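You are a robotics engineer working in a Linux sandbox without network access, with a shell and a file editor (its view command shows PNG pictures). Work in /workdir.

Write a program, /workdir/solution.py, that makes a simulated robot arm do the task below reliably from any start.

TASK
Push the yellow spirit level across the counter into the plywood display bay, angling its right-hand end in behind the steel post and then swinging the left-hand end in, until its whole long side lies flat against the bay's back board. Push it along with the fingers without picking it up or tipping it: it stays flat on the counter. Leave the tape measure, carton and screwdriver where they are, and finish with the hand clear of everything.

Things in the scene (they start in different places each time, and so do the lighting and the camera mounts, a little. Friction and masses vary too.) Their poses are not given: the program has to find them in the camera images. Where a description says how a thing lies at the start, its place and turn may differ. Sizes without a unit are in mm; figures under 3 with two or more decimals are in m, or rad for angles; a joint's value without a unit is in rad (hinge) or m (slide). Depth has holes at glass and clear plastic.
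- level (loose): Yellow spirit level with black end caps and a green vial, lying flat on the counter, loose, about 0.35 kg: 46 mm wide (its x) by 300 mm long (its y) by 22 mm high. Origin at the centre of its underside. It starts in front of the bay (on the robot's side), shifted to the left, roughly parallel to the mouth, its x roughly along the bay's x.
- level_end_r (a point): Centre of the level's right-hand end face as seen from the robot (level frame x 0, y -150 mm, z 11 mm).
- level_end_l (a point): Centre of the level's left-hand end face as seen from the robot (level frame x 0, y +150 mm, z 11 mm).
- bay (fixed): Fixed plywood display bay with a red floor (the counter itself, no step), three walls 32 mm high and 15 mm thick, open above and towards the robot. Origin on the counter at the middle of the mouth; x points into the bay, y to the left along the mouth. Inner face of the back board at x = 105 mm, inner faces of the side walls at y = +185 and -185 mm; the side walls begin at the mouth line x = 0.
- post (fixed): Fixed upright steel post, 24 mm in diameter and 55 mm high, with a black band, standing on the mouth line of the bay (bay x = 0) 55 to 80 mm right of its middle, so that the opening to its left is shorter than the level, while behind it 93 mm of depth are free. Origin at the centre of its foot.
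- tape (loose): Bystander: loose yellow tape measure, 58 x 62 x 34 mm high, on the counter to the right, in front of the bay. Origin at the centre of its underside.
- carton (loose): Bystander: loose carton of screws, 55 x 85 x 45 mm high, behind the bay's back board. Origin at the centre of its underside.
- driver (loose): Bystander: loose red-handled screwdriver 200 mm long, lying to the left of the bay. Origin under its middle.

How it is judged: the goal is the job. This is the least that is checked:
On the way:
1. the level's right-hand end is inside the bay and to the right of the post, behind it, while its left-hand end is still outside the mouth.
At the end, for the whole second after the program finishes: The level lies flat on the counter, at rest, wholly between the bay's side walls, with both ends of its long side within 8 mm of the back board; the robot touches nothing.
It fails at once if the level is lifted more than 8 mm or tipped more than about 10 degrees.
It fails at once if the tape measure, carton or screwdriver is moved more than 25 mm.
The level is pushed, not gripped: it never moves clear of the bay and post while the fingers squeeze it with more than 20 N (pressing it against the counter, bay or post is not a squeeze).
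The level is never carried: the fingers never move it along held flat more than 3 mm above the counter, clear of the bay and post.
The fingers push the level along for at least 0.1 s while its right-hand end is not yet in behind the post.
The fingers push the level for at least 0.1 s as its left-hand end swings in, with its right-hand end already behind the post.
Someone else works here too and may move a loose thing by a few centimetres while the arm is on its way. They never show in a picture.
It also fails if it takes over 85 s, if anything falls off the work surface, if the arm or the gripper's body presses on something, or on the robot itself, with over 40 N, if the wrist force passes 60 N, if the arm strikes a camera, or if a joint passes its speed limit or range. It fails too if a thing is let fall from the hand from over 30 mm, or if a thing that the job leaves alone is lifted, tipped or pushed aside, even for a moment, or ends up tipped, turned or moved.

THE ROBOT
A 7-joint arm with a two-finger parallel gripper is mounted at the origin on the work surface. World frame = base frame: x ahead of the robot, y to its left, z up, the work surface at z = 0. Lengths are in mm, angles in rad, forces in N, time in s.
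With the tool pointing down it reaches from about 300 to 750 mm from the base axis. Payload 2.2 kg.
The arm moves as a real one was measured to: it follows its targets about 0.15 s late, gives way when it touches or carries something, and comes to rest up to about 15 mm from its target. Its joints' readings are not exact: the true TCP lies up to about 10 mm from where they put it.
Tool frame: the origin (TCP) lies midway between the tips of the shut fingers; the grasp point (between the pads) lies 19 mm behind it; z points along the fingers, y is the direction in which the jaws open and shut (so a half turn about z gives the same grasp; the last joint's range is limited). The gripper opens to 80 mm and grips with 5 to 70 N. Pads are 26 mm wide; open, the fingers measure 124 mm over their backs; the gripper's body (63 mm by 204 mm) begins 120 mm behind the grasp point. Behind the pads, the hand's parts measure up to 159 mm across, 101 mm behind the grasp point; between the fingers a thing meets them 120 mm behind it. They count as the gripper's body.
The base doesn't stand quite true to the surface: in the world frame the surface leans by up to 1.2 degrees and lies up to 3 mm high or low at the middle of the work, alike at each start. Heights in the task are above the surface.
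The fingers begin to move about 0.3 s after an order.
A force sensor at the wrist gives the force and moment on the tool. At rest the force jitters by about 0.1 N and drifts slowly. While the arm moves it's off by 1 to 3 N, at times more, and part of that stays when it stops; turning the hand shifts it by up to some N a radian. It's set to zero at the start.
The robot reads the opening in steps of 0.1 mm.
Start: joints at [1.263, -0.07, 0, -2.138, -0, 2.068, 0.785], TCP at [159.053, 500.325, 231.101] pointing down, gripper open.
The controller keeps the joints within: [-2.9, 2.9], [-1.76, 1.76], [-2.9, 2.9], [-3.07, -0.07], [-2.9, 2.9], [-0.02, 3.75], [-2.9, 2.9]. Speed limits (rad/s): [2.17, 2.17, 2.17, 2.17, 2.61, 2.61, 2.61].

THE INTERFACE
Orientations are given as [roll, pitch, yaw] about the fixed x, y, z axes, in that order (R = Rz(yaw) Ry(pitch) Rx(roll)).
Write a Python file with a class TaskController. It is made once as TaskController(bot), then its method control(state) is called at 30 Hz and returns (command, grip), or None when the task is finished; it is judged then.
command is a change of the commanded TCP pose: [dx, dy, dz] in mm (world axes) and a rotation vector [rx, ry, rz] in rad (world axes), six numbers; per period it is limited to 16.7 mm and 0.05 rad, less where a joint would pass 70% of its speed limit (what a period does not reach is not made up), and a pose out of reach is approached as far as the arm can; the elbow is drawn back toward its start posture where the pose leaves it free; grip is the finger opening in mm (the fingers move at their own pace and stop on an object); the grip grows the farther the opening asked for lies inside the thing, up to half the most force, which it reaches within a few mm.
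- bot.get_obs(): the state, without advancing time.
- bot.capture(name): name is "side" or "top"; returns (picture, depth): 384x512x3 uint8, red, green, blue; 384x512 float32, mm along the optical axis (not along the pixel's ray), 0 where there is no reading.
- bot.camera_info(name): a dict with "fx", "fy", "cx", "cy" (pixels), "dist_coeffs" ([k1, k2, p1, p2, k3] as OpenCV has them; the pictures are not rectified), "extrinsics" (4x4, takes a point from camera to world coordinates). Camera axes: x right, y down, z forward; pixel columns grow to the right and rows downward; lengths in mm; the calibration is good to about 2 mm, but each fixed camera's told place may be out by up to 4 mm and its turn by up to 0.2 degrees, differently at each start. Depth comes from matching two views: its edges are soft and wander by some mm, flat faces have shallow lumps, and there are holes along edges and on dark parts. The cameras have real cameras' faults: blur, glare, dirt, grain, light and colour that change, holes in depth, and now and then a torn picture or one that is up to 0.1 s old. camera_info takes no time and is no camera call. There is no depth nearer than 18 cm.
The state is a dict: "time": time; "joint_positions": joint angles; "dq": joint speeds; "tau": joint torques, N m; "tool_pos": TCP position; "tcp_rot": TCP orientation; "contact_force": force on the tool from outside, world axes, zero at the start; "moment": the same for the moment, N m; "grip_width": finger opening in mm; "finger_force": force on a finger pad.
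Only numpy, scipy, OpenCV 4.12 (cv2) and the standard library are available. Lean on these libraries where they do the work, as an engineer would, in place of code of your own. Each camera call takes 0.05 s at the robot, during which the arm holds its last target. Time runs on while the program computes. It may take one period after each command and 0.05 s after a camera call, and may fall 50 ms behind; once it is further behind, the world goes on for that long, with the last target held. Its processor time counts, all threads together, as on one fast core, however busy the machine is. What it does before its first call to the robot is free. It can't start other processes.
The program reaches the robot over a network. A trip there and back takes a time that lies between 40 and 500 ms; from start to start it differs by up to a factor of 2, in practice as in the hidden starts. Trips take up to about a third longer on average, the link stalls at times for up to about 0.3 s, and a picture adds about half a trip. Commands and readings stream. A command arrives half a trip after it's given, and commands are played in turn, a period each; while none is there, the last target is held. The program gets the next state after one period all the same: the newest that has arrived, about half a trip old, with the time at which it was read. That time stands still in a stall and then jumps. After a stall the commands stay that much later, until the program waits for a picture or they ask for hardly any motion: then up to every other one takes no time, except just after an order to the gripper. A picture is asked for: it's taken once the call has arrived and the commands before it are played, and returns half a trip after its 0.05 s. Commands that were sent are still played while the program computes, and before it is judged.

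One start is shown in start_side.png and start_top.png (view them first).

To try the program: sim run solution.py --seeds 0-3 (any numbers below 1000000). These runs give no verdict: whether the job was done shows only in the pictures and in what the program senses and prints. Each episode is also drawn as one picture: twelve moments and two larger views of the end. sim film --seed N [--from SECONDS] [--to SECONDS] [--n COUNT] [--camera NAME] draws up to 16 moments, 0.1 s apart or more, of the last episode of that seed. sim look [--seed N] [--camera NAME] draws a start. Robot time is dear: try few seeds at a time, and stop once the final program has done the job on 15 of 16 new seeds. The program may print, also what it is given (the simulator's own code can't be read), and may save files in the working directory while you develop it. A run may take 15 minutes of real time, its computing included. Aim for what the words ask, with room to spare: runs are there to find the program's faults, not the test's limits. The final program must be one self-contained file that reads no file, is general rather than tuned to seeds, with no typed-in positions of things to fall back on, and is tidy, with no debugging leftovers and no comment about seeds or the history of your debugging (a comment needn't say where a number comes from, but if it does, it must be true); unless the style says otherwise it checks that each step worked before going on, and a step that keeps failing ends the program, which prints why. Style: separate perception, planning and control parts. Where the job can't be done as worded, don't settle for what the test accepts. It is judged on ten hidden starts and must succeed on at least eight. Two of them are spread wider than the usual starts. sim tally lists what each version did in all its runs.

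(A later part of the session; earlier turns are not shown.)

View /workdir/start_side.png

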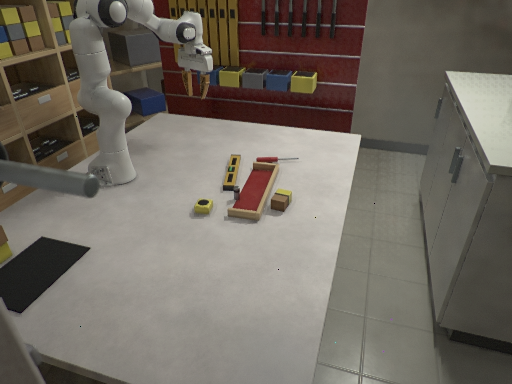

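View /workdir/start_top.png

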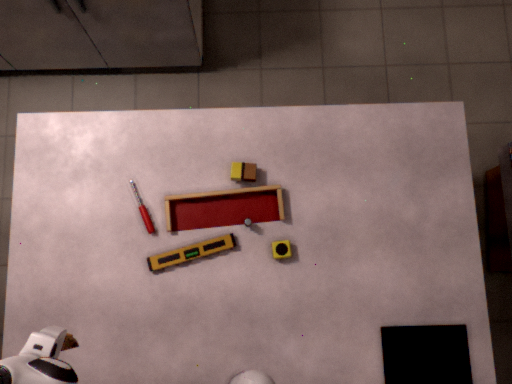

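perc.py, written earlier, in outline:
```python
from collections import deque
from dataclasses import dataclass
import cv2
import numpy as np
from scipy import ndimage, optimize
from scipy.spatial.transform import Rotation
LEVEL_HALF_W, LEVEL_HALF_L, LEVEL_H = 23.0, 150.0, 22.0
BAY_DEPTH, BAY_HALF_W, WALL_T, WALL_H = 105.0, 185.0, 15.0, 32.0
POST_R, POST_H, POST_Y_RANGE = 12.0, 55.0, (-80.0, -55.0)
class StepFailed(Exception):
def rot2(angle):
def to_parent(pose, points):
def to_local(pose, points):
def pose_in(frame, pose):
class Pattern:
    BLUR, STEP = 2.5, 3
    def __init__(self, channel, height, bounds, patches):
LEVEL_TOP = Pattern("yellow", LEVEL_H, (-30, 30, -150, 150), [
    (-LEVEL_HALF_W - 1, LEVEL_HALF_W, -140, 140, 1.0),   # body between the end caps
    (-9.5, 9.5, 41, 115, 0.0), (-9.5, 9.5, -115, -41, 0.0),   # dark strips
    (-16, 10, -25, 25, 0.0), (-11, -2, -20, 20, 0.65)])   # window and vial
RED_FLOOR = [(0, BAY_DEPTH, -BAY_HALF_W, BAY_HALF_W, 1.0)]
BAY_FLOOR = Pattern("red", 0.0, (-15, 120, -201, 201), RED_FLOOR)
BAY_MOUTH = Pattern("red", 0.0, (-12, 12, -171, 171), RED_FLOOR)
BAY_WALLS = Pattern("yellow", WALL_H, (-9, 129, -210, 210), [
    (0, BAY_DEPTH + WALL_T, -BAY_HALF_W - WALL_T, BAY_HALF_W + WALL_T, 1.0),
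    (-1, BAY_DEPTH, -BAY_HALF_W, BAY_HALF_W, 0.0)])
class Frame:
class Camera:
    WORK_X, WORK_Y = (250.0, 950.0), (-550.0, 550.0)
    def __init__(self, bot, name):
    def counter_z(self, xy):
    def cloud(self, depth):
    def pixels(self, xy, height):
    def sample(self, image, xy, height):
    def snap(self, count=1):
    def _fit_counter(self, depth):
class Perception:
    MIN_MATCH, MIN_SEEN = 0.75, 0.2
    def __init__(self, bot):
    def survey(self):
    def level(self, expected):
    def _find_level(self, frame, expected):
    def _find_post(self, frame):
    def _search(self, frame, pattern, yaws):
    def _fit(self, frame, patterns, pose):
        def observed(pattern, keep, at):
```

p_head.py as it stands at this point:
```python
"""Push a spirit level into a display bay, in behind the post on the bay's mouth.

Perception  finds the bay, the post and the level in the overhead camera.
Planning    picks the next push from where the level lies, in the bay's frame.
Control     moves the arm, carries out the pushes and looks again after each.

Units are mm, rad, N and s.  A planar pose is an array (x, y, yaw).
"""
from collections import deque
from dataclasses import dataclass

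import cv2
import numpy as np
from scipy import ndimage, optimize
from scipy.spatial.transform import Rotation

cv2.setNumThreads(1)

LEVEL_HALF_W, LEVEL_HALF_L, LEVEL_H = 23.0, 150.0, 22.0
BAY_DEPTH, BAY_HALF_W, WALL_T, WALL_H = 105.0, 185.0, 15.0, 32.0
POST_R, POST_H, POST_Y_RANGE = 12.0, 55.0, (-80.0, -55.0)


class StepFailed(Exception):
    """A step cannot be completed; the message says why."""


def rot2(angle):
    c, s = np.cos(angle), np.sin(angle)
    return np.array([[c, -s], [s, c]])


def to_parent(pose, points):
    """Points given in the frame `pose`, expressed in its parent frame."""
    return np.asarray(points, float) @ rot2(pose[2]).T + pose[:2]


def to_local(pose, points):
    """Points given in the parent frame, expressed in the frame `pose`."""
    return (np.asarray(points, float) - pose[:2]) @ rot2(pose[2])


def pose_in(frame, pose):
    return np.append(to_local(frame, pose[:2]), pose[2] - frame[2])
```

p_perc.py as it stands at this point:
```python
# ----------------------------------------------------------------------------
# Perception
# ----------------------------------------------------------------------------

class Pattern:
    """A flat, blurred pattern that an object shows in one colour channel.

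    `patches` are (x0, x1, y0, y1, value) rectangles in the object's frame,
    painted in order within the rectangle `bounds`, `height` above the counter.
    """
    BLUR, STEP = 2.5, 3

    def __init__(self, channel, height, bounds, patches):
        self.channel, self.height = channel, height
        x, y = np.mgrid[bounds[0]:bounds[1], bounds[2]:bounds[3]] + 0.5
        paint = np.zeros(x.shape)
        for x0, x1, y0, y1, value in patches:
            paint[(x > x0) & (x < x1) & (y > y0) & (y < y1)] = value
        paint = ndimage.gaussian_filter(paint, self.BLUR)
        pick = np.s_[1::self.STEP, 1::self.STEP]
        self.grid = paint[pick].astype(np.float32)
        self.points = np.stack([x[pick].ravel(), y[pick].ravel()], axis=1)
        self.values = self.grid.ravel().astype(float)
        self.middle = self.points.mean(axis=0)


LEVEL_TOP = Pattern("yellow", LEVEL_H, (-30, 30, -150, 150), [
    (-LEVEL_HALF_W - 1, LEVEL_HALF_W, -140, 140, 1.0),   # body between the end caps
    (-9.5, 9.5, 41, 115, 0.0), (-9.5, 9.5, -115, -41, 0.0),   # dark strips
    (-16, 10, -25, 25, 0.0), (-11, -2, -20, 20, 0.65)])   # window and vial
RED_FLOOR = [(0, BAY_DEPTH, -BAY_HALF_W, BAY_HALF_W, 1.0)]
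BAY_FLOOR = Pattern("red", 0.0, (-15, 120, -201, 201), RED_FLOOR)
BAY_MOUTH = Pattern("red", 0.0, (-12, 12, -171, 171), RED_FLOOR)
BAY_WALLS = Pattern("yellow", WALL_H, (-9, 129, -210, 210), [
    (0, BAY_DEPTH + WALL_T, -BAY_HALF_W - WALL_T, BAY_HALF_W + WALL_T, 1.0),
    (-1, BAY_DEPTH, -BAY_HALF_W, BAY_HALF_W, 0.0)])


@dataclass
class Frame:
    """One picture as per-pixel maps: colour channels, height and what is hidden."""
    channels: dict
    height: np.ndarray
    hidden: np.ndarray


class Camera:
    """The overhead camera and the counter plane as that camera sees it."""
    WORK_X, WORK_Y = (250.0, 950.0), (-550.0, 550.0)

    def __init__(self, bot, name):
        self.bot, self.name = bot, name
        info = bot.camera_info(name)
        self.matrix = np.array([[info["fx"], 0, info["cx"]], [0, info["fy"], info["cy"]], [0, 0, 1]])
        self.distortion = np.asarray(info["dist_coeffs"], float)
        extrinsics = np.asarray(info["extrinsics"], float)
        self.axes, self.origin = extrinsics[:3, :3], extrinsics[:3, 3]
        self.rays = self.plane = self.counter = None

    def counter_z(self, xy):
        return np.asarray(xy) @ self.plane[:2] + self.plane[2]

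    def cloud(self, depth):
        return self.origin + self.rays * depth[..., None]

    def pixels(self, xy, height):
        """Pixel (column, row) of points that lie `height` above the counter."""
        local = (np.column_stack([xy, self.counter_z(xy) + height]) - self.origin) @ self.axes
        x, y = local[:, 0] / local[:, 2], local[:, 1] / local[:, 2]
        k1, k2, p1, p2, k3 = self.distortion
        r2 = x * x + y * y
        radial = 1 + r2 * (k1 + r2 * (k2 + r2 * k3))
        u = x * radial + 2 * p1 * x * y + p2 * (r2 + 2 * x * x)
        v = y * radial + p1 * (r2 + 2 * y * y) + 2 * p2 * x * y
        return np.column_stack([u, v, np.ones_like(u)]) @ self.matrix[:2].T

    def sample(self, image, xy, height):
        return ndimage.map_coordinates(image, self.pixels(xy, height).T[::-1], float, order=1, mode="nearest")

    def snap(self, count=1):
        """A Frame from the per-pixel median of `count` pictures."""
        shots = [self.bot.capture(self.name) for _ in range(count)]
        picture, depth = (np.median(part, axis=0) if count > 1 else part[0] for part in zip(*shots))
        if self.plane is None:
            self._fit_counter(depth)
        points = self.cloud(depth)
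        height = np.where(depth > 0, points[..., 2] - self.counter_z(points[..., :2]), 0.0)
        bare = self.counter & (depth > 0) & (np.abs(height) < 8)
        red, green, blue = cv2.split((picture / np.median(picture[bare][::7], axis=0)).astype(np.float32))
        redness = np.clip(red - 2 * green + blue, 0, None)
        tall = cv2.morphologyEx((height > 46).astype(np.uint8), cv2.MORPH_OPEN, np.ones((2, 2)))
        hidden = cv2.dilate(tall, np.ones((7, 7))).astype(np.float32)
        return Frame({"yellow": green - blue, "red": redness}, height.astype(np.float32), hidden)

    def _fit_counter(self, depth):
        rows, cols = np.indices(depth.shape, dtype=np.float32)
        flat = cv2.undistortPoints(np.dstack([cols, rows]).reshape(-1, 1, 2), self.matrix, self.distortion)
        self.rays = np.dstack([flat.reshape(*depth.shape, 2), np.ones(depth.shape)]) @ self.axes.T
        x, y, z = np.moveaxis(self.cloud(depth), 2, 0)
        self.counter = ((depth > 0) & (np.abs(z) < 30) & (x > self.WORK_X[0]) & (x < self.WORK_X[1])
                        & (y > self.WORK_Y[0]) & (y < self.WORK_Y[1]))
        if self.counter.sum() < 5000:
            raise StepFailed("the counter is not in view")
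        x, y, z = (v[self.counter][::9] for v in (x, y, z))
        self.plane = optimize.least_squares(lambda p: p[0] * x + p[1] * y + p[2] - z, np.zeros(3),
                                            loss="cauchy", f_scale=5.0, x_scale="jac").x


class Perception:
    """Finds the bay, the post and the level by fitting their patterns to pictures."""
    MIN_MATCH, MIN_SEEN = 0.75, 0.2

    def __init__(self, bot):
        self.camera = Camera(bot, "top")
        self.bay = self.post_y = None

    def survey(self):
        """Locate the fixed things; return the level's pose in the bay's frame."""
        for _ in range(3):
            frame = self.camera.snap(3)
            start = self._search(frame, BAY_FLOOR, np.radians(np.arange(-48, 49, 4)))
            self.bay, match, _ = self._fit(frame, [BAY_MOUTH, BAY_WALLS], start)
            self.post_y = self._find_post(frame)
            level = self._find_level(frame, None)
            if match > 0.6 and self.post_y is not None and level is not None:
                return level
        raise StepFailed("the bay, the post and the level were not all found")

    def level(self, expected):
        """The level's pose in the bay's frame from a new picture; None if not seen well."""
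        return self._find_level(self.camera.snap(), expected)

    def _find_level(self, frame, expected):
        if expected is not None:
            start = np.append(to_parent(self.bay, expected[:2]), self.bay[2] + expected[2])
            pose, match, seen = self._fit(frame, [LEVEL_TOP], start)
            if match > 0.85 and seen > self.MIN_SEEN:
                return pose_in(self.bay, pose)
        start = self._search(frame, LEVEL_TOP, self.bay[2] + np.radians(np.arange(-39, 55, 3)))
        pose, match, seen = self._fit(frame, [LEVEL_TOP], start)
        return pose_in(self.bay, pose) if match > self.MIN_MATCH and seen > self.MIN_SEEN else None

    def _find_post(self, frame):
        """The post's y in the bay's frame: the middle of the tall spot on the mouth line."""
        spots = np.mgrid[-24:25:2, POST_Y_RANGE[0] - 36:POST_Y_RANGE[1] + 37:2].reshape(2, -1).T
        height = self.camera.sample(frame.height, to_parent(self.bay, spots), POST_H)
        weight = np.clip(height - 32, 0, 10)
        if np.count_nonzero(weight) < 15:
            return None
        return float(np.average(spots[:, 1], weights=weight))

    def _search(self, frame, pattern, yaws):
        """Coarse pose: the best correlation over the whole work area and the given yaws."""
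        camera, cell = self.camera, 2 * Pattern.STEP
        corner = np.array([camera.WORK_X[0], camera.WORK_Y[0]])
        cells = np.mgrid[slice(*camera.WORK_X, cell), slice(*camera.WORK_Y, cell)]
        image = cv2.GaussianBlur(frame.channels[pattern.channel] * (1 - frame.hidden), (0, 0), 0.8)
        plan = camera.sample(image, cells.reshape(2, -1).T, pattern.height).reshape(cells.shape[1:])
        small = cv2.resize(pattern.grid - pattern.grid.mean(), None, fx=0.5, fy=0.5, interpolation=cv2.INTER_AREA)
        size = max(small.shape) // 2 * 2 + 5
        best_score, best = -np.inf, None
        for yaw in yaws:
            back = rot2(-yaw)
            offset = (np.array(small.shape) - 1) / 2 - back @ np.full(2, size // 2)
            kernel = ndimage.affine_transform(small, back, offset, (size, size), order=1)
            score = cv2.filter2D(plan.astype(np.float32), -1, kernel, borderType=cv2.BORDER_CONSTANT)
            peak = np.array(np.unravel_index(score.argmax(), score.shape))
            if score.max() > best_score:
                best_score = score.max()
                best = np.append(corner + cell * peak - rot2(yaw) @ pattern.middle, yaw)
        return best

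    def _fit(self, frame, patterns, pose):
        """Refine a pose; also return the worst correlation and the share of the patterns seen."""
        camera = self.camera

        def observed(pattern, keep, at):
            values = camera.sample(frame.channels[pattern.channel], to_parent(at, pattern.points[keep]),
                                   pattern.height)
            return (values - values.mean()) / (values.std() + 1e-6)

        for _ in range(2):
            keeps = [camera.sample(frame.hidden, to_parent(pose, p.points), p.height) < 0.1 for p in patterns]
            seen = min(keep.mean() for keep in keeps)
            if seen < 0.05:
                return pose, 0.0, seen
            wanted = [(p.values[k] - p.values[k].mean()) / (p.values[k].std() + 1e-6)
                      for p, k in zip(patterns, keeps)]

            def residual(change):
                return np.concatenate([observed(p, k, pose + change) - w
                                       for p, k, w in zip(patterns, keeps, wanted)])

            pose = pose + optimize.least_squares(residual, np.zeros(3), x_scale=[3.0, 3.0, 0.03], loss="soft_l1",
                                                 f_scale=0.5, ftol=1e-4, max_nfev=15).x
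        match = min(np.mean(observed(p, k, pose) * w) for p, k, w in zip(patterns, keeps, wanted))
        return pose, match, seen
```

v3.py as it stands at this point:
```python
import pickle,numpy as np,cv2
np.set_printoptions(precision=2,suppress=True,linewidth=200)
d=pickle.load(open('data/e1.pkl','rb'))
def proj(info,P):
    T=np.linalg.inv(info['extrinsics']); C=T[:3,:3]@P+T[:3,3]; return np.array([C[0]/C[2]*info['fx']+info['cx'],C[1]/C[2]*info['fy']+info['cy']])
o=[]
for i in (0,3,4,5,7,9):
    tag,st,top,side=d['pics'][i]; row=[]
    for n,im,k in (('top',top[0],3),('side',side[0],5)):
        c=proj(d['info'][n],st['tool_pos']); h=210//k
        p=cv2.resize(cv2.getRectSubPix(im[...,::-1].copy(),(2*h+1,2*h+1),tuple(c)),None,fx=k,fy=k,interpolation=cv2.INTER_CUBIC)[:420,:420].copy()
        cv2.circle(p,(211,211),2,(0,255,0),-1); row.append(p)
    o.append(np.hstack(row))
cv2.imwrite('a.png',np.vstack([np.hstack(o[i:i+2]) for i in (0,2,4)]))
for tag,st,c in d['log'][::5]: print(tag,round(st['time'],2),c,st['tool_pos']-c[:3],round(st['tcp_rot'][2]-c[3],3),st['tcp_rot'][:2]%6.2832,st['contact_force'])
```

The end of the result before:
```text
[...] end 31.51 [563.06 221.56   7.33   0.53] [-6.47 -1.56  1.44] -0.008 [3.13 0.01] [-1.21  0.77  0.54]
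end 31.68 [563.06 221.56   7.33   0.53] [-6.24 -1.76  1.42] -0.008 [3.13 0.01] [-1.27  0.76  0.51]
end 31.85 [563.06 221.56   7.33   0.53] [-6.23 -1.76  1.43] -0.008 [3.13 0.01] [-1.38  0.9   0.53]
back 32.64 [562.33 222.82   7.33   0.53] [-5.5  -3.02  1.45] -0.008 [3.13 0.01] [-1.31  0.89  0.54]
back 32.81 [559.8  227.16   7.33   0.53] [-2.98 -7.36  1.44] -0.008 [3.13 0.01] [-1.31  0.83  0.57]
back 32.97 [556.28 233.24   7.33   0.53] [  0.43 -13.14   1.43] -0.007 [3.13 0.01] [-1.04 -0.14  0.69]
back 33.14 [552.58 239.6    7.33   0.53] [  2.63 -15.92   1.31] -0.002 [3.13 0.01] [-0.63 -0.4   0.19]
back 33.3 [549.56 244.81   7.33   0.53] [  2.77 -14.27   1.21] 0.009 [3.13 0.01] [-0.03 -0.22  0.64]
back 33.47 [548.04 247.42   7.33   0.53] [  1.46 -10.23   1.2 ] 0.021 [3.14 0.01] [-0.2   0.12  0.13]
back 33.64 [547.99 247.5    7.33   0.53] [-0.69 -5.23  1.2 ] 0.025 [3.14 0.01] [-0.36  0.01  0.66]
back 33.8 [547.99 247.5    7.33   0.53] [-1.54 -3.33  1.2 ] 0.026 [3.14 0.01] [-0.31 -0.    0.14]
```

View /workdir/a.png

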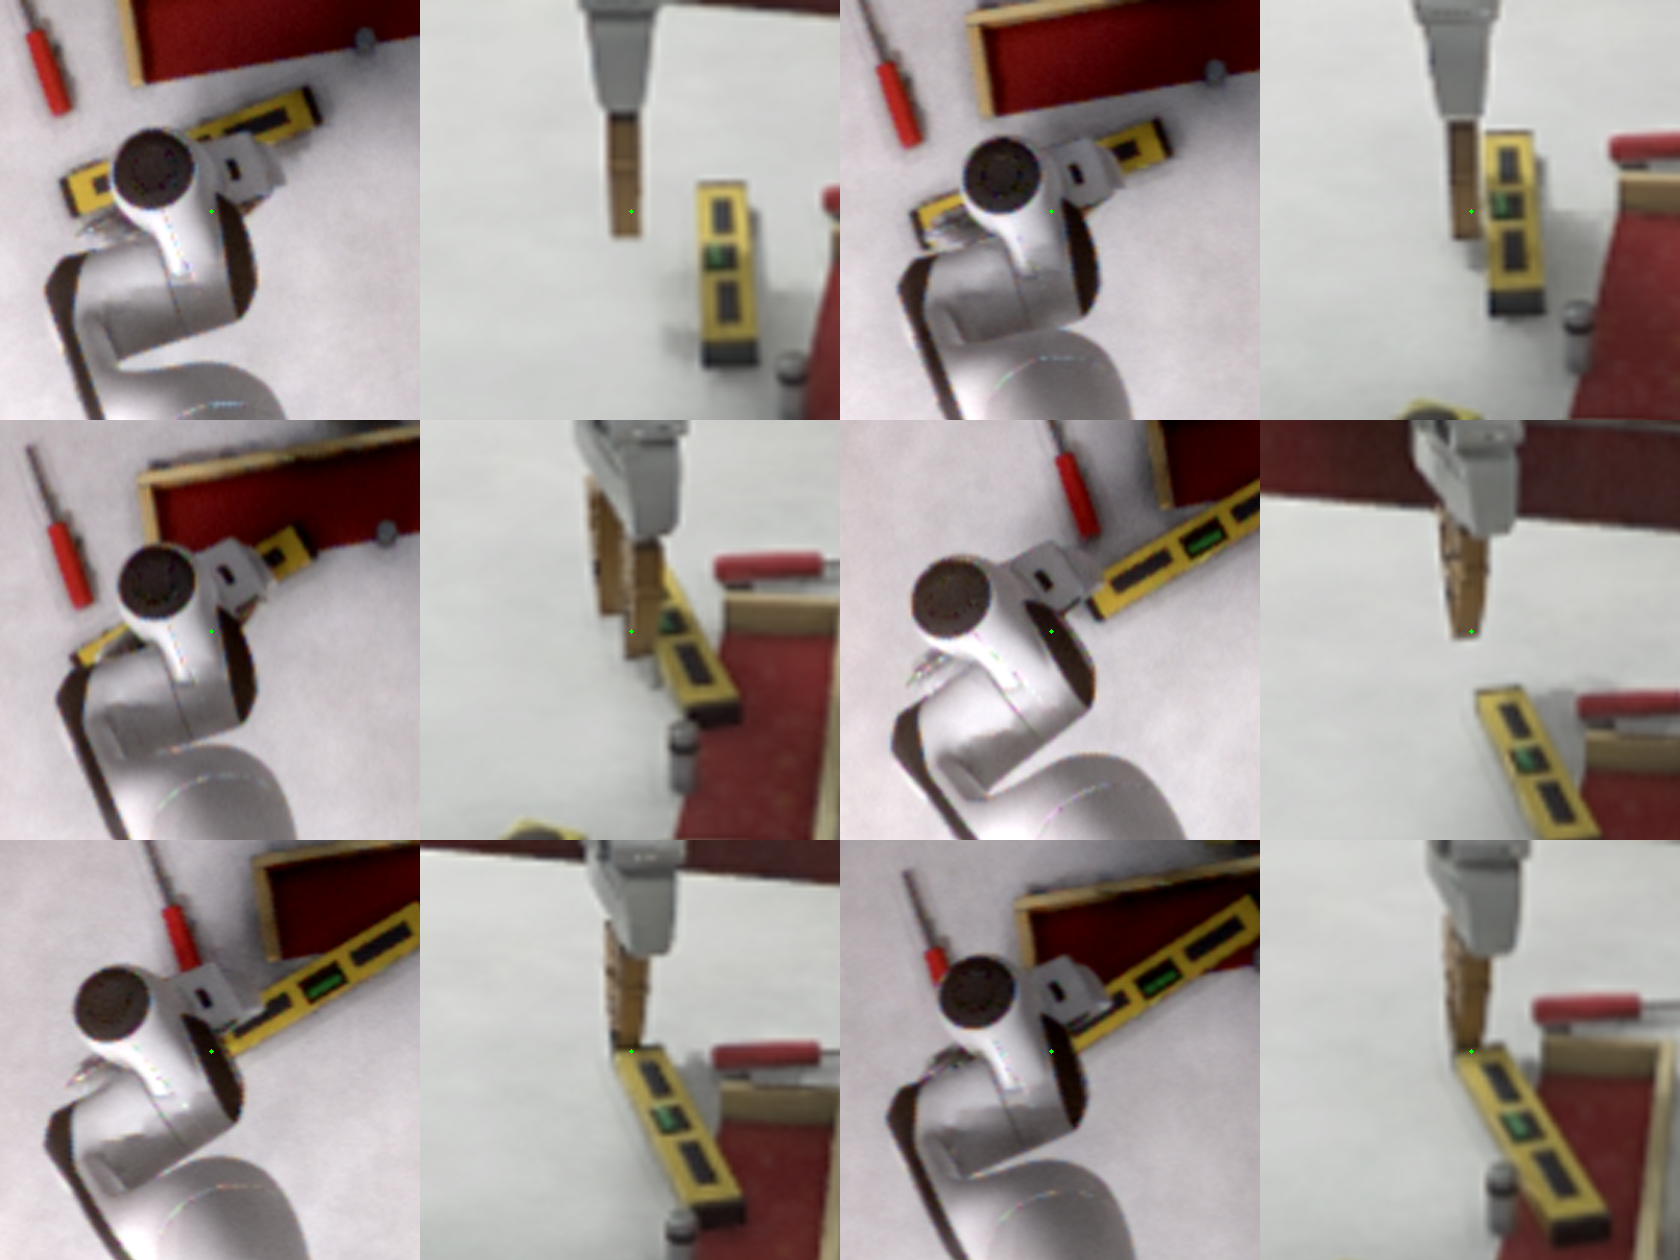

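```bash
cd /workdir; cat > p_head.py <<'E'
"""Push a spirit level into a display bay, in behind the post on the bay's mouth.

The level is only ever pushed from one side, never taken between the fingers:
  aim     the open fingers push its long side until it points in behind the post,
  insert  the shut fingers push and steer its left-hand end,
  swing   the open fingers push its long side until it lies on the back board.

Perception finds the things, planning picks the next push from where the level
lies, and control carries the push out in short strokes with a look after each.

Units are mm, rad, N and s.  A planar pose is an array (x, y, yaw).
"""
from collections import deque
from dataclasses import dataclass

import cv2
import numpy as np
from scipy import ndimage, optimize
from scipy.spatial.transform import Rotation

cv2.setNumThreads(1)

LEVEL_HALF_W, LEVEL_HALF_L, LEVEL_H = 23.0, 150.0, 22.0
BAY_DEPTH, BAY_HALF_W, WALL_T, WALL_H = 105.0, 185.0, 15.0, 32.0
POST_R, POST_H, POST_Y_RANGE = 12.0, 55.0, (-80.0, -55.0)

# Where the fingers touch the level, measured from the TCP.
PAD_HALF_W = 13.0   # to the fingers' edges, along the tool's x
OPEN_SPREAD = 45.0  # to either open finger, along the tool's y
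SHUT_BACK = 6.0     # to the back of the shut fingers, along the tool's y


class StepFailed(Exception):
    """A step cannot be completed; the message says why."""


def rot2(angle):
    c, s = np.cos(angle), np.sin(angle)
    return np.array([[c, -s], [s, c]])


def to_parent(pose, points):
    """Points given in the frame `pose`, expressed in its parent frame."""
    return np.asarray(points, float) @ rot2(pose[2]).T + pose[:2]


def to_local(pose, points):
    """Points given in the parent frame, expressed in the frame `pose`."""
    return (np.asarray(points, float) - pose[:2]) @ rot2(pose[2])


def pose_to_parent(frame, pose):
    return np.append(to_parent(frame, pose[:2]), pose[2] + frame[2])


def pose_to_local(frame, pose):
    return np.append(to_local(frame, pose[:2]), pose[2] - frame[2])


def box_gap(points, half_size):
    """Signed distance of points from a rectangle centred on their origin."""
    excess = np.abs(points) - half_size
    return np.linalg.norm(np.maximum(excess, 0), axis=-1) + np.minimum(excess.max(axis=-1), 0)


def level_shift(one, other):
    """How far apart two poses of the level are, at the end that differs more."""
    ends = [[0, LEVEL_HALF_L], [0, -LEVEL_HALF_L]]
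    return np.linalg.norm(to_parent(one, ends) - to_parent(other, ends), axis=1).max()


E
cat > p_perc.py <<'E'
# ----------------------------------------------------------------------------
# Perception
# ----------------------------------------------------------------------------

class Pattern:
    """A flat, blurred pattern that an object shows in one colour channel.

    `patches` are (x0, x1, y0, y1, value) rectangles in the object's frame,
    painted in order within the rectangle `bounds`, `height` above the counter.
    """
    BLUR, STEP = 2.5, 3

    def __init__(self, channel, height, bounds, patches):
        self.channel, self.height = channel, height
        x, y = np.mgrid[bounds[0]:bounds[1], bounds[2]:bounds[3]] + 0.5
        paint = np.zeros(x.shape)
        for x0, x1, y0, y1, value in patches:
            paint[(x > x0) & (x < x1) & (y > y0) & (y < y1)] = value
        pick = np.s_[1::self.STEP, 1::self.STEP]
        self.grid = ndimage.gaussian_filter(paint, self.BLUR)[pick]
        self.values = self.grid.ravel()
        self.points = np.column_stack([x[pick].ravel(), y[pick].ravel()])


LEVEL_PAINT = [(-LEVEL_HALF_W - 1, LEVEL_HALF_W, -140, 140, 1.0),      # body between the end caps
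               (-9.5, 9.5, 41, 115, 0.0), (-9.5, 9.5, -115, -41, 0.0),  # dark strips
               (-16, 10, -25, 25, 0.0), (-11, -2, -20, 20, 0.65)]       # window and vial
FLOOR_PAINT = [(0, BAY_DEPTH, -BAY_HALF_W, BAY_HALF_W, 1.0)]
WALL_PAINT = [(0, BAY_DEPTH + WALL_T, -BAY_HALF_W - WALL_T, BAY_HALF_W + WALL_T, 1.0),
              (-1, BAY_DEPTH, -BAY_HALF_W, BAY_HALF_W, 0.0)]

LEVEL_TOP = Pattern("yellow", LEVEL_H, (-30, 30, -150, 150), LEVEL_PAINT)
LEVEL_NEAR_EDGE = Pattern("yellow", LEVEL_H, (-30, 18, -150, 150), LEVEL_PAINT)
LEVEL_FAR_EDGE = Pattern("yellow", LEVEL_H, (-18, 30, -150, 150), LEVEL_PAINT)
BAY_FLOOR = Pattern("red", 0.0, (-15, 120, -201, 201), FLOOR_PAINT)
BAY_MOUTH = Pattern("red", 0.0, (-12, 12, -171, 171), FLOOR_PAINT)
BAY_WALLS = Pattern("yellow", WALL_H, (-9, 129, -210, 210), WALL_PAINT)

WORK_X, WORK_Y = (250.0, 950.0), (-550.0, 550.0)


class Camera:
    """A fixed camera and the counter plane as that camera sees it."""

    def __init__(self, bot, name):
        self.bot, self.name = bot, name
        info = bot.camera_info(name)
        self.matrix = np.array([[info["fx"], 0, info["cx"]], [0, info["fy"], info["cy"]], [0, 0, 1]])
        self.distortion = np.asarray(info["dist_coeffs"], float)
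        extrinsics = np.asarray(info["extrinsics"], float)
        self.axes, self.origin = extrinsics[:3, :3], extrinsics[:3, 3]
        self.shift = np.zeros(2)  # where this camera sees a point, less where the top camera does
        self.rays = self.plane = self.counter = None

    def counter_z(self, xy):
        return xy @ self.plane[:2] + self.plane[2]

    def pixels(self, xy, height):
        """Pixel (column, row) of points that lie `height` above the counter."""
        xy = xy + self.shift
        local = (np.column_stack([xy, self.counter_z(xy) + height]) - self.origin) @ self.axes
        x, y = local[:, 0] / local[:, 2], local[:, 1] / local[:, 2]
        k1, k2, p1, p2, k3 = self.distortion
        r2 = x * x + y * y
        radial = 1 + r2 * (k1 + r2 * (k2 + r2 * k3))
        u = x * radial + 2 * p1 * x * y + p2 * (r2 + 2 * x * x)
        v = y * radial + p1 * (r2 + 2 * y * y) + 2 * p2 * x * y
        return np.column_stack([u, v, np.ones_like(u)]) @ self.matrix[:2].T

    def snap(self, count=1):
        """A Frame from the per-pixel median of `count` pictures."""
        shots = [self.bot.capture(self.name) for _ in range(count)]
        picture, depth = (np.median(part, axis=0) if count > 1 else part[0] for part in zip(*shots))
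        if self.plane is None:
            self._fit_counter(depth)
        points = self.origin + self.rays * depth[..., None]
        height = np.where(depth > 0, points[..., 2] - self.counter_z(points[..., :2]), 0.0)
        bare = self.counter & (depth > 0) & (np.abs(height) < 8)
        white = np.maximum(np.median(picture[bare][::7], axis=0), 1.0)
        red, green, blue = cv2.split((picture / white).astype(np.float32))
        tall = cv2.morphologyEx((height > 46).astype(np.uint8), cv2.MORPH_OPEN, np.ones((3, 3)))
        return Frame(self, {"yellow": green - blue,
                            "red": np.clip(red - 2 * green + blue, 0, None),
                            "height": height.astype(np.float32),
                            "hidden": cv2.dilate(tall, np.ones((7, 7))).astype(np.float32)})

    def _fit_counter(self, depth):
        rows, cols = np.indices(depth.shape, dtype=np.float32)
        flat = cv2.undistortPoints(np.dstack([cols, rows]).reshape(-1, 1, 2), self.matrix, self.distortion)
        self.rays = np.dstack([flat.reshape(*depth.shape, 2), np.ones(depth.shape)]) @ self.axes.T
        x, y, z = np.moveaxis(self.origin + self.rays * depth[..., None], 2, 0)
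        self.counter = ((depth > 0) & (np.abs(z) < 30) & (x > WORK_X[0]) & (x < WORK_X[1])
                        & (y > WORK_Y[0]) & (y < WORK_Y[1]))
        if self.counter.sum() < 3000:
            raise StepFailed(f"the {self.name} camera does not see the counter")
        x, y, z = (v[self.counter][::7] for v in (x, y, z))
        self.plane = optimize.least_squares(lambda p: p[0] * x + p[1] * y + p[2] - z, np.zeros(3),
                                            loss="cauchy", f_scale=5.0, x_scale="jac").x


@dataclass
class Frame:
    """One picture as per-pixel maps: "yellow", "red", "height" and "hidden" (by something tall)."""
    camera: Camera
    maps: dict

    def sample(self, name, xy, height):
        where = self.camera.pixels(xy, height).T[::-1]
        return ndimage.map_coordinates(self.maps[name], where, float, order=1, mode="nearest")

    def visible(self, xy, height):
        return self.sample("hidden", xy, height) < 0.1


def standardised(values):
    return (values - values.mean()) / (values.std() + 1e-6)


def search_pattern(frame, pattern, yaws):
    """Coarse pose of a pattern: the best correlation over the work area and the given yaws."""
    cell = 2 * Pattern.STEP
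    cells = np.moveaxis(np.mgrid[slice(*WORK_X, cell), slice(*WORK_Y, cell)], 0, 2)
    xy = cells.reshape(-1, 2)
    plan = frame.sample(pattern.channel, xy, pattern.height) * frame.visible(xy, pattern.height)
    plan = plan.reshape(cells.shape[:2]).astype(np.float32)
    small = cv2.resize(pattern.grid - pattern.grid.mean(), None, fx=0.5, fy=0.5, interpolation=cv2.INTER_AREA)
    size = max(small.shape) // 2 * 2 + 5
    best_score, best = -np.inf, None
    for yaw in yaws:
        offset = (np.array(small.shape) - 1) / 2 - rot2(-yaw) @ np.full(2, size // 2)
        kernel = ndimage.affine_transform(small, rot2(-yaw), offset, (size, size), order=1)
        score = cv2.filter2D(plan, -1, kernel, borderType=cv2.BORDER_CONSTANT)
        if score.max() > best_score:
            best_score = score.max()
            best = np.append(xy[score.argmax()] - rot2(yaw) @ pattern.points.mean(axis=0), yaw)
    return best


def fit_patterns(views, pose):
    """Refine an object's pose against the visible parts of (frame, pattern) pairs.

    Returns the pose and its correlation with the pictures (0 if too little is visible).
    """
    for _ in range(2):
        parts = []
        for frame, pattern in views:
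            keep = frame.visible(to_parent(pose, pattern.points), pattern.height)
            if keep.mean() > 0.12:
                parts.append((frame, pattern, pattern.points[keep], standardised(pattern.values[keep])))
        if not parts:
            return pose, 0.0
        wanted = np.concatenate([part[3] for part in parts])

        def observed(at):
            return np.concatenate([standardised(f.sample(p.channel, to_parent(at, points), p.height))
                                   for f, p, points, _ in parts])

        pose = pose + optimize.least_squares(lambda change: observed(pose + change) - wanted, np.zeros(3),
                                             x_scale=[4.0, 4.0, 0.04], loss="soft_l1", f_scale=0.5,
                                             ftol=1e-3, max_nfev=12).x
    return pose, float(np.mean(observed(pose) * wanted))


class Perception:
    """Finds the bay, the post, the level and the bystanders.

    The top camera sets the frame; the side camera helps while the arm hides the level from above.
    `bay` is a world pose; everything else is in the bay's frame.
    """
    GOOD_MATCH, FAIR_MATCH = 0.82, 0.68
    CLUTTER_GRID = np.mgrid[-270:90:6, -330:450:6].reshape(2, -1).T.astype(float)

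    def __init__(self, bot):
        self.top, self.side = Camera(bot, "top"), Camera(bot, "side")
        self.bay = self.post = self.last_top = None
        self.side_usable = False
        self.occupied = np.zeros(len(self.CLUTTER_GRID), bool)

    def survey(self):
        """Locate everything while the arm is out of the way; return the level's pose."""
        for _ in range(3):
            frame = self.last_top = self.top.snap(3)
            start = search_pattern(frame, BAY_FLOOR, np.radians(np.arange(-48, 49, 4)))
            self.bay, bay_match = fit_patterns([(frame, BAY_MOUTH), (frame, BAY_WALLS)], start)
            self.post = self._find_post(frame)
            level, match = self._fit_level([frame], self._search_level(frame))
            if min(bay_match, match) > self.FAIR_MATCH and self.post is not None:
                self._align_side_camera(level)
                return pose_to_local(self.bay, level)
        raise StepFailed("the bay, the post and the level were not all found")

    def level(self, expected):
        """The level's pose from new pictures, sought first around `expected`."""
        start = pose_to_parent(self.bay, expected)
        for _ in range(4):
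            self.last_top = self.top.snap()
            frames = [self.last_top]
            in_view = self.last_top.visible(to_parent(start, LEVEL_TOP.points), LEVEL_H).mean()
            if in_view < 0.65 and self.side_usable:
                frames.append(self.side.snap())
            fits = [self._fit_level(frames, start)]
            if fits[0][1] < self.GOOD_MATCH:
                fits += [self._fit_level(frames, self._search_level(frame)) for frame in frames]
            pose, match = max(fits, key=lambda fit: fit[1])
            if match > self.FAIR_MATCH:
                return pose_to_local(self.bay, pose)
        raise StepFailed("lost sight of the level")

    def clutter(self, level):
        """Points on red or yellow bystanders in the latest picture; hidden places keep their last state."""
        frame, grid = self.last_top, self.CLUTTER_GRID
        xy = to_parent(self.bay, grid)
        coloured = (frame.sample("red", xy, 15) > 0.2) | (frame.sample("yellow", xy, 15) > 0.25)
        found = coloured & (frame.sample("height", xy, 15) > 8)
        found &= box_gap(to_local(level, grid), [LEVEL_HALF_W, LEVEL_HALF_L]) > 8
        found &= box_gap(grid - [BAY_DEPTH / 2, 0], [BAY_DEPTH / 2, BAY_HALF_W]) > WALL_T + 10
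        self.occupied = np.where(frame.visible(xy, 15), found, self.occupied)
        return grid[self.occupied]

    def _align_side_camera(self, level):
        frame = self.side.snap(3)
        pose, match = max((self._fit_level([frame], start) for start in (level, self._search_level(frame))),
                          key=lambda fit: fit[1])
        self.side_usable = match > self.FAIR_MATCH and level_shift(pose, level) < 40
        if self.side_usable:
            self.side.shift = pose[:2] - level[:2]

    def _search_level(self, frame):
        return search_pattern(frame, LEVEL_TOP, self.bay[2] + np.radians(np.arange(-39, 55, 3)))

    @staticmethod
    def _fit_level(frames, start):
        """A long edge is left out of the fit where the camera sees a broad side face below it."""
        views = []
        for frame in frames:
            origin = frame.camera.origin
            face = to_local(start, origin[:2])[0] / origin[2] * LEVEL_H
            views.append((frame, LEVEL_TOP if abs(face) < 6 else LEVEL_NEAR_EDGE if face > 0 else LEVEL_FAR_EDGE))
        return fit_patterns(views, start)

    def _find_post(self, frame):
        """The middle of the tall spot on the mouth line."""
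        spots = np.mgrid[-24:25:2, POST_Y_RANGE[0] - 36:POST_Y_RANGE[1] + 37:2].reshape(2, -1).T
        weight = np.clip(frame.sample("height", to_parent(self.bay, spots), POST_H) - 32, 0, 10)
        if np.count_nonzero(weight) < 15:
            return None
        return np.array([0.0, np.average(spots[:, 1], weights=weight)])


E
cat > p_plan.py <<'E'
# ----------------------------------------------------------------------------
# Planning (in the bay's frame)
# ----------------------------------------------------------------------------

FAR_RIGHT = np.array([LEVEL_HALF_W, -LEVEL_HALF_L])
FAR_LEFT = np.array([LEVEL_HALF_W, LEVEL_HALF_L])
WALL_CORNER = np.array([0.0, BAY_HALF_W])


@dataclass
class Push:
    """A push that is to bring the level to `goal`.

    `kind` is "aim" or "swing" (open fingers on the long side that faces the robot), "insert"
    (shut fingers on the left-hand end) or "shift" (shut fingers on the right-hand end).
    `hand` is the TCP's pose in the level's frame once the level is there.
    """
    kind: str
    goal: np.ndarray
    hand: np.ndarray

    @property
    def on_side(self):
        return self.kind in ("aim", "swing")

    @property
    def normal(self):
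        """The direction into the pushed face, in the level's frame."""
        return np.array([1.0, 0.0] if self.on_side else [0.0, -np.sign(self.hand[1])])

    @property
    def tips(self):
        """The points that can touch the level, in the hand's frame."""
        if self.on_side:
            return np.array([[PAD_HALF_W, OPEN_SPREAD], [PAD_HALF_W, -OPEN_SPREAD]])
        return SHUT_BACK * self.normal[None]

    def gap(self, level, hand):
        """Distance from the nearest finger to the pushed face; negative inside the level."""
        face = LEVEL_HALF_W if self.on_side else LEVEL_HALF_L
        return -face - (to_local(level, to_parent(hand, self.tips)) @ self.normal).max()

    def contact(self, level):
        """The hand's pose at first touch; on the long side it already has the goal's yaw."""
        if not self.on_side:
            return pose_to_parent(level, self.hand)
        leading = self.tips[0 if self.goal[2] < level[2] else 1]
        touch = to_parent(level, self.hand[:2] + leading)
        return np.append(touch - rot2(self.goal[2]) @ leading, self.goal[2])


class Planner:
    """Chooses pushes that keep the level clear of the post, the left wall and the bystanders."""
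    INSERTED_Y = -142.0   # where the far right corner is taken before the swing
    SWING_ROOM = 14.0     # least room at the left wall for the swing
    SEATED_GAP = 3.0
    STROKE = 36.0
    PIVOT = 220.0         # pushed on its end, the level slips sideways least this far from that end
    MAX_STEER = 0.25
    FINGER_ROOM = 50.0    # kept free of bystanders beyond the left-hand end
    WANTED = np.array([14.0, 14.0, 4.0, 24.0])   # gaps to post, wall corner, back board, bystanders
    WEIGHT = np.array([1.4, 0.8, 0.4, 1.0])
    ENOUGH = np.array([6.0, 3.0, -12.0, 8.0])

    def __init__(self, post):
        self.post = post
        self.clutter = np.empty((0, 2))

    def next_push(self, level):
        """The push to make now, or None when the level is in place."""
        if self.is_seated(level):
            return None
        if self.can_swing(level):
            goal = np.array([BAY_DEPTH - LEVEL_HALF_W, np.clip(0.0, level[1] - 10, level[1] + 10), 0.0])
            return self._side_push("swing", goal, np.clip(250 * level[2], 35, 55))
        route, gaps = self.route(level)
        if np.all(gaps >= self.ENOUGH):
            return self._end_push("insert", route[-1], 1)
        goal, aimed_gaps = self._best_aim(level)
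        if level_shift(goal, level) < 5:
            if min(gaps[0], gaps[3]) < 1:
                raise StepFailed("no push leads the level past the post and the bystanders")
            return self._end_push("insert", route[-1], 1)
        shift = self._shift_needed(level, goal)
        if shift > 0:
            return self._end_push("shift", pose_to_parent(level, np.array([0, shift + 10, 0])), -1)
        return self._side_push("aim", goal, self._aim_place(level, goal))

    def is_seated(self, level):
        corners = to_parent(level, [FAR_RIGHT, FAR_LEFT])
        return corners[:, 0].min() > BAY_DEPTH - self.SEATED_GAP and np.abs(corners[:, 1]).max() < BAY_HALF_W + 3

    def can_swing(self, level):
        """The right-hand end is behind the post and the left-hand end would clear the wall."""
        corner = to_parent(level, FAR_RIGHT)
        behind = to_local(level, self.post)[0] < 0 and corner[1] < self.post[1]
        inside = to_parent(level, FAR_LEFT)[0] > 15
        return behind and (inside or corner[1] + 2 * LEVEL_HALF_L < BAY_HALF_W - self.SWING_ROOM)

    def travel_left(self, level):
        return (to_parent(level, FAR_RIGHT)[1] - self.INSERTED_Y) / np.cos(level[2])

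    def route(self, level):
        """Poses after each stroke of the best steered insertion, and the least gaps on the way."""
        count = max(1, int(np.ceil(self.travel_left(level) / self.STROKE)))
        steers = optimize.least_squares(lambda s: self._route_cost(level, s), np.zeros(count), x_scale=0.1,
                                        bounds=(-self.MAX_STEER, self.MAX_STEER), ftol=1e-3, max_nfev=15).x
        poses = self._rollout(level, steers)
        return poses[2::2], self._gaps(poses).min(axis=0)

    def _rollout(self, level, steers):
        """Pushed on its end the level moves like a reversing trailer; two poses per stroke."""
        step = self.travel_left(level) / (2 * len(steers))
        yaws = level[2] + np.append(0, np.cumsum(np.repeat(steers, 2))) * step / self.PIVOT
        ahead = np.column_stack([np.sin(yaws), -np.cos(yaws)])
        moved = np.vstack([np.zeros(2), np.cumsum(step * (ahead[1:] + ahead[:-1]) / 2, axis=0)])
        centres = level[:2] + moved - (self.PIVOT - LEVEL_HALF_L) * (ahead - ahead[0])
        return np.column_stack([centres, yaws])

    def _gaps(self, poses):
        """For each pose: gaps to the post, the wall's corner, the back board and the bystanders."""
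        cos, sin = np.cos(poses[:, 2:]), np.sin(poses[:, 2:])
        dx, dy = np.moveaxis(np.vstack([self.post, WALL_CORNER, self.clutter]) - poses[:, None, :2], 2, 0)
        x, y = dx * cos + dy * sin, dy * cos - dx * sin
        post = -x[:, 0] - LEVEL_HALF_W - POST_R + 0.4 * np.maximum(-y[:, 0] - LEVEL_HALF_L - 2 * POST_R, 0)
        wall = x[:, 1] - LEVEL_HALF_W + np.maximum(y[:, 1] - LEVEL_HALF_L - PAD_HALF_W, 0)
        board = BAY_DEPTH - poses[:, 0] - (LEVEL_HALF_W * cos + LEVEL_HALF_L * np.abs(sin))[:, 0]
        others = box_gap(np.dstack([x[:, 2:], y[:, 2:] - self.FINGER_ROOM / 2]),
                         [LEVEL_HALF_W, LEVEL_HALF_L + self.FINGER_ROOM / 2]).min(axis=1, initial=100.0)
        return np.column_stack([post, wall, board, others])

    def _route_cost(self, level, steers):
        shortfall = np.maximum(self.WANTED - self._gaps(self._rollout(level, steers)), 0) * self.WEIGHT
        return np.concatenate([shortfall.ravel(), 60 * steers])

    def _best_aim(self, level):
        """The pose, reachable by a push on the long side, from which the insertion is easiest."""
        lever = 110.0

        def aimed(advances):
            """The pose after the points `lever` left and right of the middle have advanced this far."""
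            turn = (advances[1] - advances[0]) / (2 * lever)
            return pose_to_parent(level, np.append(rot2(turn / 2) @ [advances.mean(), 0], turn))

        def cost(v):
            return np.append(self._route_cost(aimed(v[:2]), v[2:]), [0.05 * v[0], 0.02 * v[1]])

        guess = np.clip([10.0, 10.0 + 2 * lever * (np.radians(22) - level[2])], 1, 240)
        limit = np.full(4, self.MAX_STEER)
        v = optimize.least_squares(cost, np.append(guess, np.zeros(4)), x_scale=[10, 10, 0.1, 0.1, 0.1, 0.1],
                                   bounds=(np.append([0, 0], -limit), np.append([250, 250], limit)),
                                   ftol=1e-4, max_nfev=30).x
        goal = aimed(v[:2])
        return goal, self._gaps(self._rollout(goal, v[2:])).min(axis=0)

    def _shift_needed(self, level, goal):
        """How far left the level must go before its right-hand end can be turned in past the post."""
        sweep = np.array([to_local(pose, self.post) for pose in np.linspace(level, goal, 15)])
        passing = np.abs(sweep[:, 0]) < LEVEL_HALF_W + POST_R + 4
        if sweep[0, 0] < 0 or not passing.any():
            return 0.0
        return max(0.0, sweep[passing, 1].max() + LEVEL_HALF_L + POST_R + 10)

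    @staticmethod
    def _aim_place(level, goal):
        """Where along the level to put the hand: the tighter the turn, the farther from the middle."""
        advance, _, turn = pose_to_local(level, goal)
        leading = np.clip(16000 * abs(turn) / max(advance, 1.0), OPEN_SPREAD, 125)
        return -np.sign(turn) * (leading - OPEN_SPREAD)

    @staticmethod
    def _side_push(kind, goal, place):
        return Push(kind, goal, np.array([-LEVEL_HALF_W - PAD_HALF_W, place, 0.0]))

    @staticmethod
    def _end_push(kind, goal, end):
        return Push(kind, goal, np.array([0.0, end * (LEVEL_HALF_L + SHUT_BACK), 0.0]))


E
cat p_head.py p_perc.py p_plan.py > perc.py
cat > t3.py <<'E'
import pickle,glob,numpy as np,cv2,time
import perc
from perc import *
np.set_printoptions(precision=2,suppress=True,linewidth=200)
class Bot:
    def __init__(s,d): s.d=d;s.i=0
    def camera_info(s,n): return s.d[n+'_info']
    def capture(s,n): s.i+=1; return s.d[n][s.i%len(s.d[n])]
of=perc.fit_patterns
def ff(*a):
    r=of(*a); print('    fit',[f.camera.name for f,_ in a[0]],r[0]*[1,1,57.3],round(r[1],2)); return r
perc.fit_patterns=ff
for k,f in enumerate(sorted(glob.glob('data/g_*'))):
    d=pickle.load(open(f,'rb')); b=Bot(d); p=Perception(b)
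    t=time.process_time(); l=p.survey(); c=p.clutter(l); print(p.post,l,p.side.shift,time.process_time()-t)
    h=c[c[:,1]>0]; print(' clutter',len(c),h.min(0),h.max(0),c[c[:,1]<0].min(0),c[c[:,1]<0].max(0))
    pl=Planner(p.post); pl.clutter=c; t=time.process_time(); u=pl.next_push(l); print(u,time.process_time()-t); r,g=pl.route(u.goal); print(r*[1,1,57.3],g)
    if k==2: P,B,L=p,b,l
e=pickle.load(open('data/e1.pkl','rb'))
for tag,st,top,side in e['pics']:
    B.d['top']=[top];B.d['side']=[side]; t=time.process_time(); L=P.level(L); print(tag,L*[1,1,57.3],time.process_time()-t)
    print('   side only',pose_to_local(P.bay,P._fit_level([P.side.snap()],pose_to_parent(P.bay,L))[0])*[1,1,57.3])
E
python3 t3.py
```

```text
    fit ['top', 'top'] [ 597.85 -160.06    0.84] 0.94
    fit ['top'] [504.95  -8.81   3.52] 0.97
    fit ['side'] [509.62  -9.12   3.37] 0.91
    fit ['side'] [509.62  -9.11   3.36] 0.91
[  0.   -67.91] [-90.68 152.58   0.05] [ 4.67 -0.31] 0.5613210989999999
 clutter 141 [-18. 252.] [ 84. 276.] [-120. -234.] [ -54. -162.]
Push(kind='aim', goal=array([-31.93, 164.31,   0.35]), hand=array([-36.  , -36.11,   0.  ])) 0.036529011000000056
[[-21.49 135.46  19.89]
 [-11.05 106.61  19.89]
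 [ -0.62  77.77  19.89]
 [  9.83  48.93  19.88]
 [ 20.26  20.08  19.87]
 [ 30.7   -8.77  19.86]] [13.96 13.99  1.72 23.98]
    fit ['top', 'top'] [572.42 -21.04 -12.37] 0.89
    fit ['top'] [525.53 137.38  -0.18] 0.94
    fit ['side'] [521.11 135.16  -0.05] 0.91
    fit ['side'] [521.11 135.15  -0.05] 0.91
[  0.   -58.28] [-79.74 144.69   0.21] [-4.42 -2.22] 0.5048005910000002
 clutter 135 [ -6. 234.] [ 84. 276.] [-144. -216.] [ -78. -144.]
Push(kind='aim', goal=array([-29.82, 159.41,   0.36]), hand=array([-36.  ,  -0.54,   0.  ])) 0.03942053899999998
[[-19.21 131.21  20.67]
 [ -8.58 103.02  20.67]
 [  2.07  74.83  20.65]
 [ 12.72  46.65  20.63]
 [ 23.37  18.46  20.59]
 [ 33.99  -9.73  20.56]] [13.86 13.77 -3.19 27.6 ]
    fit ['top', 'top'] [641.43  46.18   9.19] 0.91
    fit ['top'] [534.41 174.77  19.84] 0.97
    fit ['side'] [539.27 167.08  19.89] 0.94
    fit ['side'] [539.27 167.07  19.89] 0.94
[  0.   -68.16] [-85.1  144.04   0.19] [ 4.86 -7.7 ] 0.5271267960000001
 clutter 134 [-12. 270.] [ 84. 306.] [-120. -240.] [ -54. -168.]
Push(kind='aim', goal=array([-30.05, 159.06,   0.35]), hand=array([-36.  ,  -0.31,   0.  ])) 0.04264091599999986
[[-17.92 125.5   19.88]
 [ -5.78  91.94  19.87]
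 [  6.36  58.37  19.86]
 [ 18.49  24.81  19.85]
 [ 30.62  -8.75  19.83]] [13.96 13.99  1.85 31.64]
    fit ['top', 'top'] [ 691.03 -141.08  -10.61] 0.95
    fit ['top'] [623.79   5.41  -4.06] 0.96
    fit ['side'] [620.77   8.23  -3.78] 0.94
    fit ['side'] [620.77   8.23  -3.78] 0.94
[  0.   -60.55] [-93.07 131.61   0.11] [-3.02  2.82] 0.5178772870000001
 clutter 143 [-12. 234.] [ 78. 288.] [-132. -234.] [ -72. -168.]
Push(kind='aim', goal=array([-27.08, 147.71,   0.36]), hand=array([-36.  , -14.33,   0.  ])) 0.05036694300000022
[[-15.06 116.16  20.88]
 [ -3.02  84.61  20.88]
 [  9.03  53.07  20.86]
 [ 21.08  21.53  20.82]
 [ 33.12 -10.02  20.78]] [13.88 15.4  -2.84 23.82]
    fit ['top', 'top'] [601.9  -83.4  -11.07] 0.93
    fit ['top'] [543.92  90.38   2.85] 0.97
    fit ['side'] [545.22  83.43   3.2 ] 0.87
    fit ['side'] [545.22  83.42   3.2 ] 0.87
[  0.   -69.12] [-90.26 159.42   0.24] [ 1.29 -6.95] 0.5199372120000003
 clutter 151 [  6. 264.] [ 84. 306.] [-126. -234.] [ -54. -168.]
Push(kind='aim', goal=array([-37.75, 175.53,   0.35]), hand=array([-36.,  -0.,   0.])) 0.04745376099999987
[[-26.43 144.75  20.19]
 [-15.1  113.97  20.18]
 [ -3.78  83.19  20.18]
 [  7.53  52.41  20.16]
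 [ 18.85  21.63  20.15]
 [ 30.16  -9.15  20.14]] [13.96 15.58  1.61 48.49]
    fit ['top', 'top'] [691.44 -72.94  -6.2 ] 0.91
    fit ['top'] [611.65  58.44   2.15] 0.98
    fit ['side'] [609.55  62.6    2.52] 0.82
    fit ['side'] [609.55  62.6    2.53] 0.82
[  0.   -71.11] [-93.5  121.99   0.15] [-2.1   4.16] 0.5268433869999996
 clutter 120 [-18. 246.] [ 72. 300.] [-132. -234.] [ -66. -162.]
Push(kind='aim', goal=array([-26.47, 139.25,   0.36]), hand=array([-36.  ,  -4.42,   0.  ])) 0.0550095749999997
[[-15.32 109.48  20.53]
 [ -4.17  79.71  20.53]
 [  6.98  49.95  20.52]
 [ 18.13  20.18  20.5 ]
 [ 29.28  -9.59  20.49]] [13.96 17.74  1.67 24.41]
    fit ['top', 'side'] [534.28 175.58  19.82] 0.92
transit [-85.1  144.86  10.63] 0.06849214699999973
    fit ['side'] [534.25 175.54  19.86] 0.91
   side only [-85.14 144.82  10.67]
    fit ['top', 'side'] [534.32 175.43  19.81] 0.9
touch [-85.09 144.71  10.62] 0.057129690999999205
    fit ['side'] [534.19 175.58  19.82] 0.9
   side only [-85.19 144.87  10.63]
    fit ['top', 'side'] [534.26 175.55  19.8 ] 0.9
up [-85.13 144.83  10.61] 0.06230066500000042
    fit ['side'] [534.19 175.58  19.83] 0.89
   side only [-85.19 144.87  10.64]
    fit ['top', 'side'] [534.14 175.16  19.87] 0.93
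appr [-85.31 144.46  10.68] 0.062429920999999666
    fit ['side'] [534.09 175.27  19.97] 0.92
   side only [-85.35 144.59  10.78]
    fit ['top', 'side'] [533.69 174.61  15.02] 0.11
    fit ['top', 'side'] [787.52 136.67  26.69] 0.17
    fit ['top', 'side'] [578.22 195.46  29.92] 0.96
side [-38.55 157.47  20.73] 0.27470371500000024
    fit ['side'] [578.31 194.89  30.15] 0.95
   side only [-38.55 156.89  20.96]
    fit ['top'] [578.24 195.53  30.11] 0.97
tr [-38.52 157.53  20.92] 0.032078034999999616
    fit ['side'] [577.96 195.54  30.02] 0.95
   side only [-38.8  157.58  20.83]
    fit ['top'] [578.25 195.45  30.14] 0.97
down [-38.52 157.45  20.95] 0.03042552399999998
    fit ['side'] [578.03 195.46  30.07] 0.95
   side only [-38.74 157.49  20.88]
    fit ['top'] [586.93 181.63  30.28] 0.97
end [-32.16 142.42  21.09] 0.043529166000000785
    fit ['side'] [587.03 181.82  30.15] 0.94
   side only [-32.04 142.59  20.95]
    fit ['top', 'side'] [596.5  167.83  31.16] 0.54
    fit ['top', 'side'] [612.75 140.84  31.05] 0.95
    fit ['top', 'side'] [612.76 140.84  31.04] 0.95
end [-13.19  98.03  21.86] 0.3595091909999999
    fit ['side'] [612.84 140.72  30.98] 0.94
   side only [-13.12  97.9   21.79]
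    fit ['top', 'side'] [620.26 127.3   32.36] 0.54
    fit ['top', 'side'] [638.12  99.02  32.33] 0.96
    fit ['top', 'side'] [638.12  99.02  32.33] 0.96
end [ 5.18 52.69 23.13] 0.2929219069999993
    fit ['side'] [638.33  98.91  32.24] 0.95
   side only [ 5.36 52.55 23.05]
```

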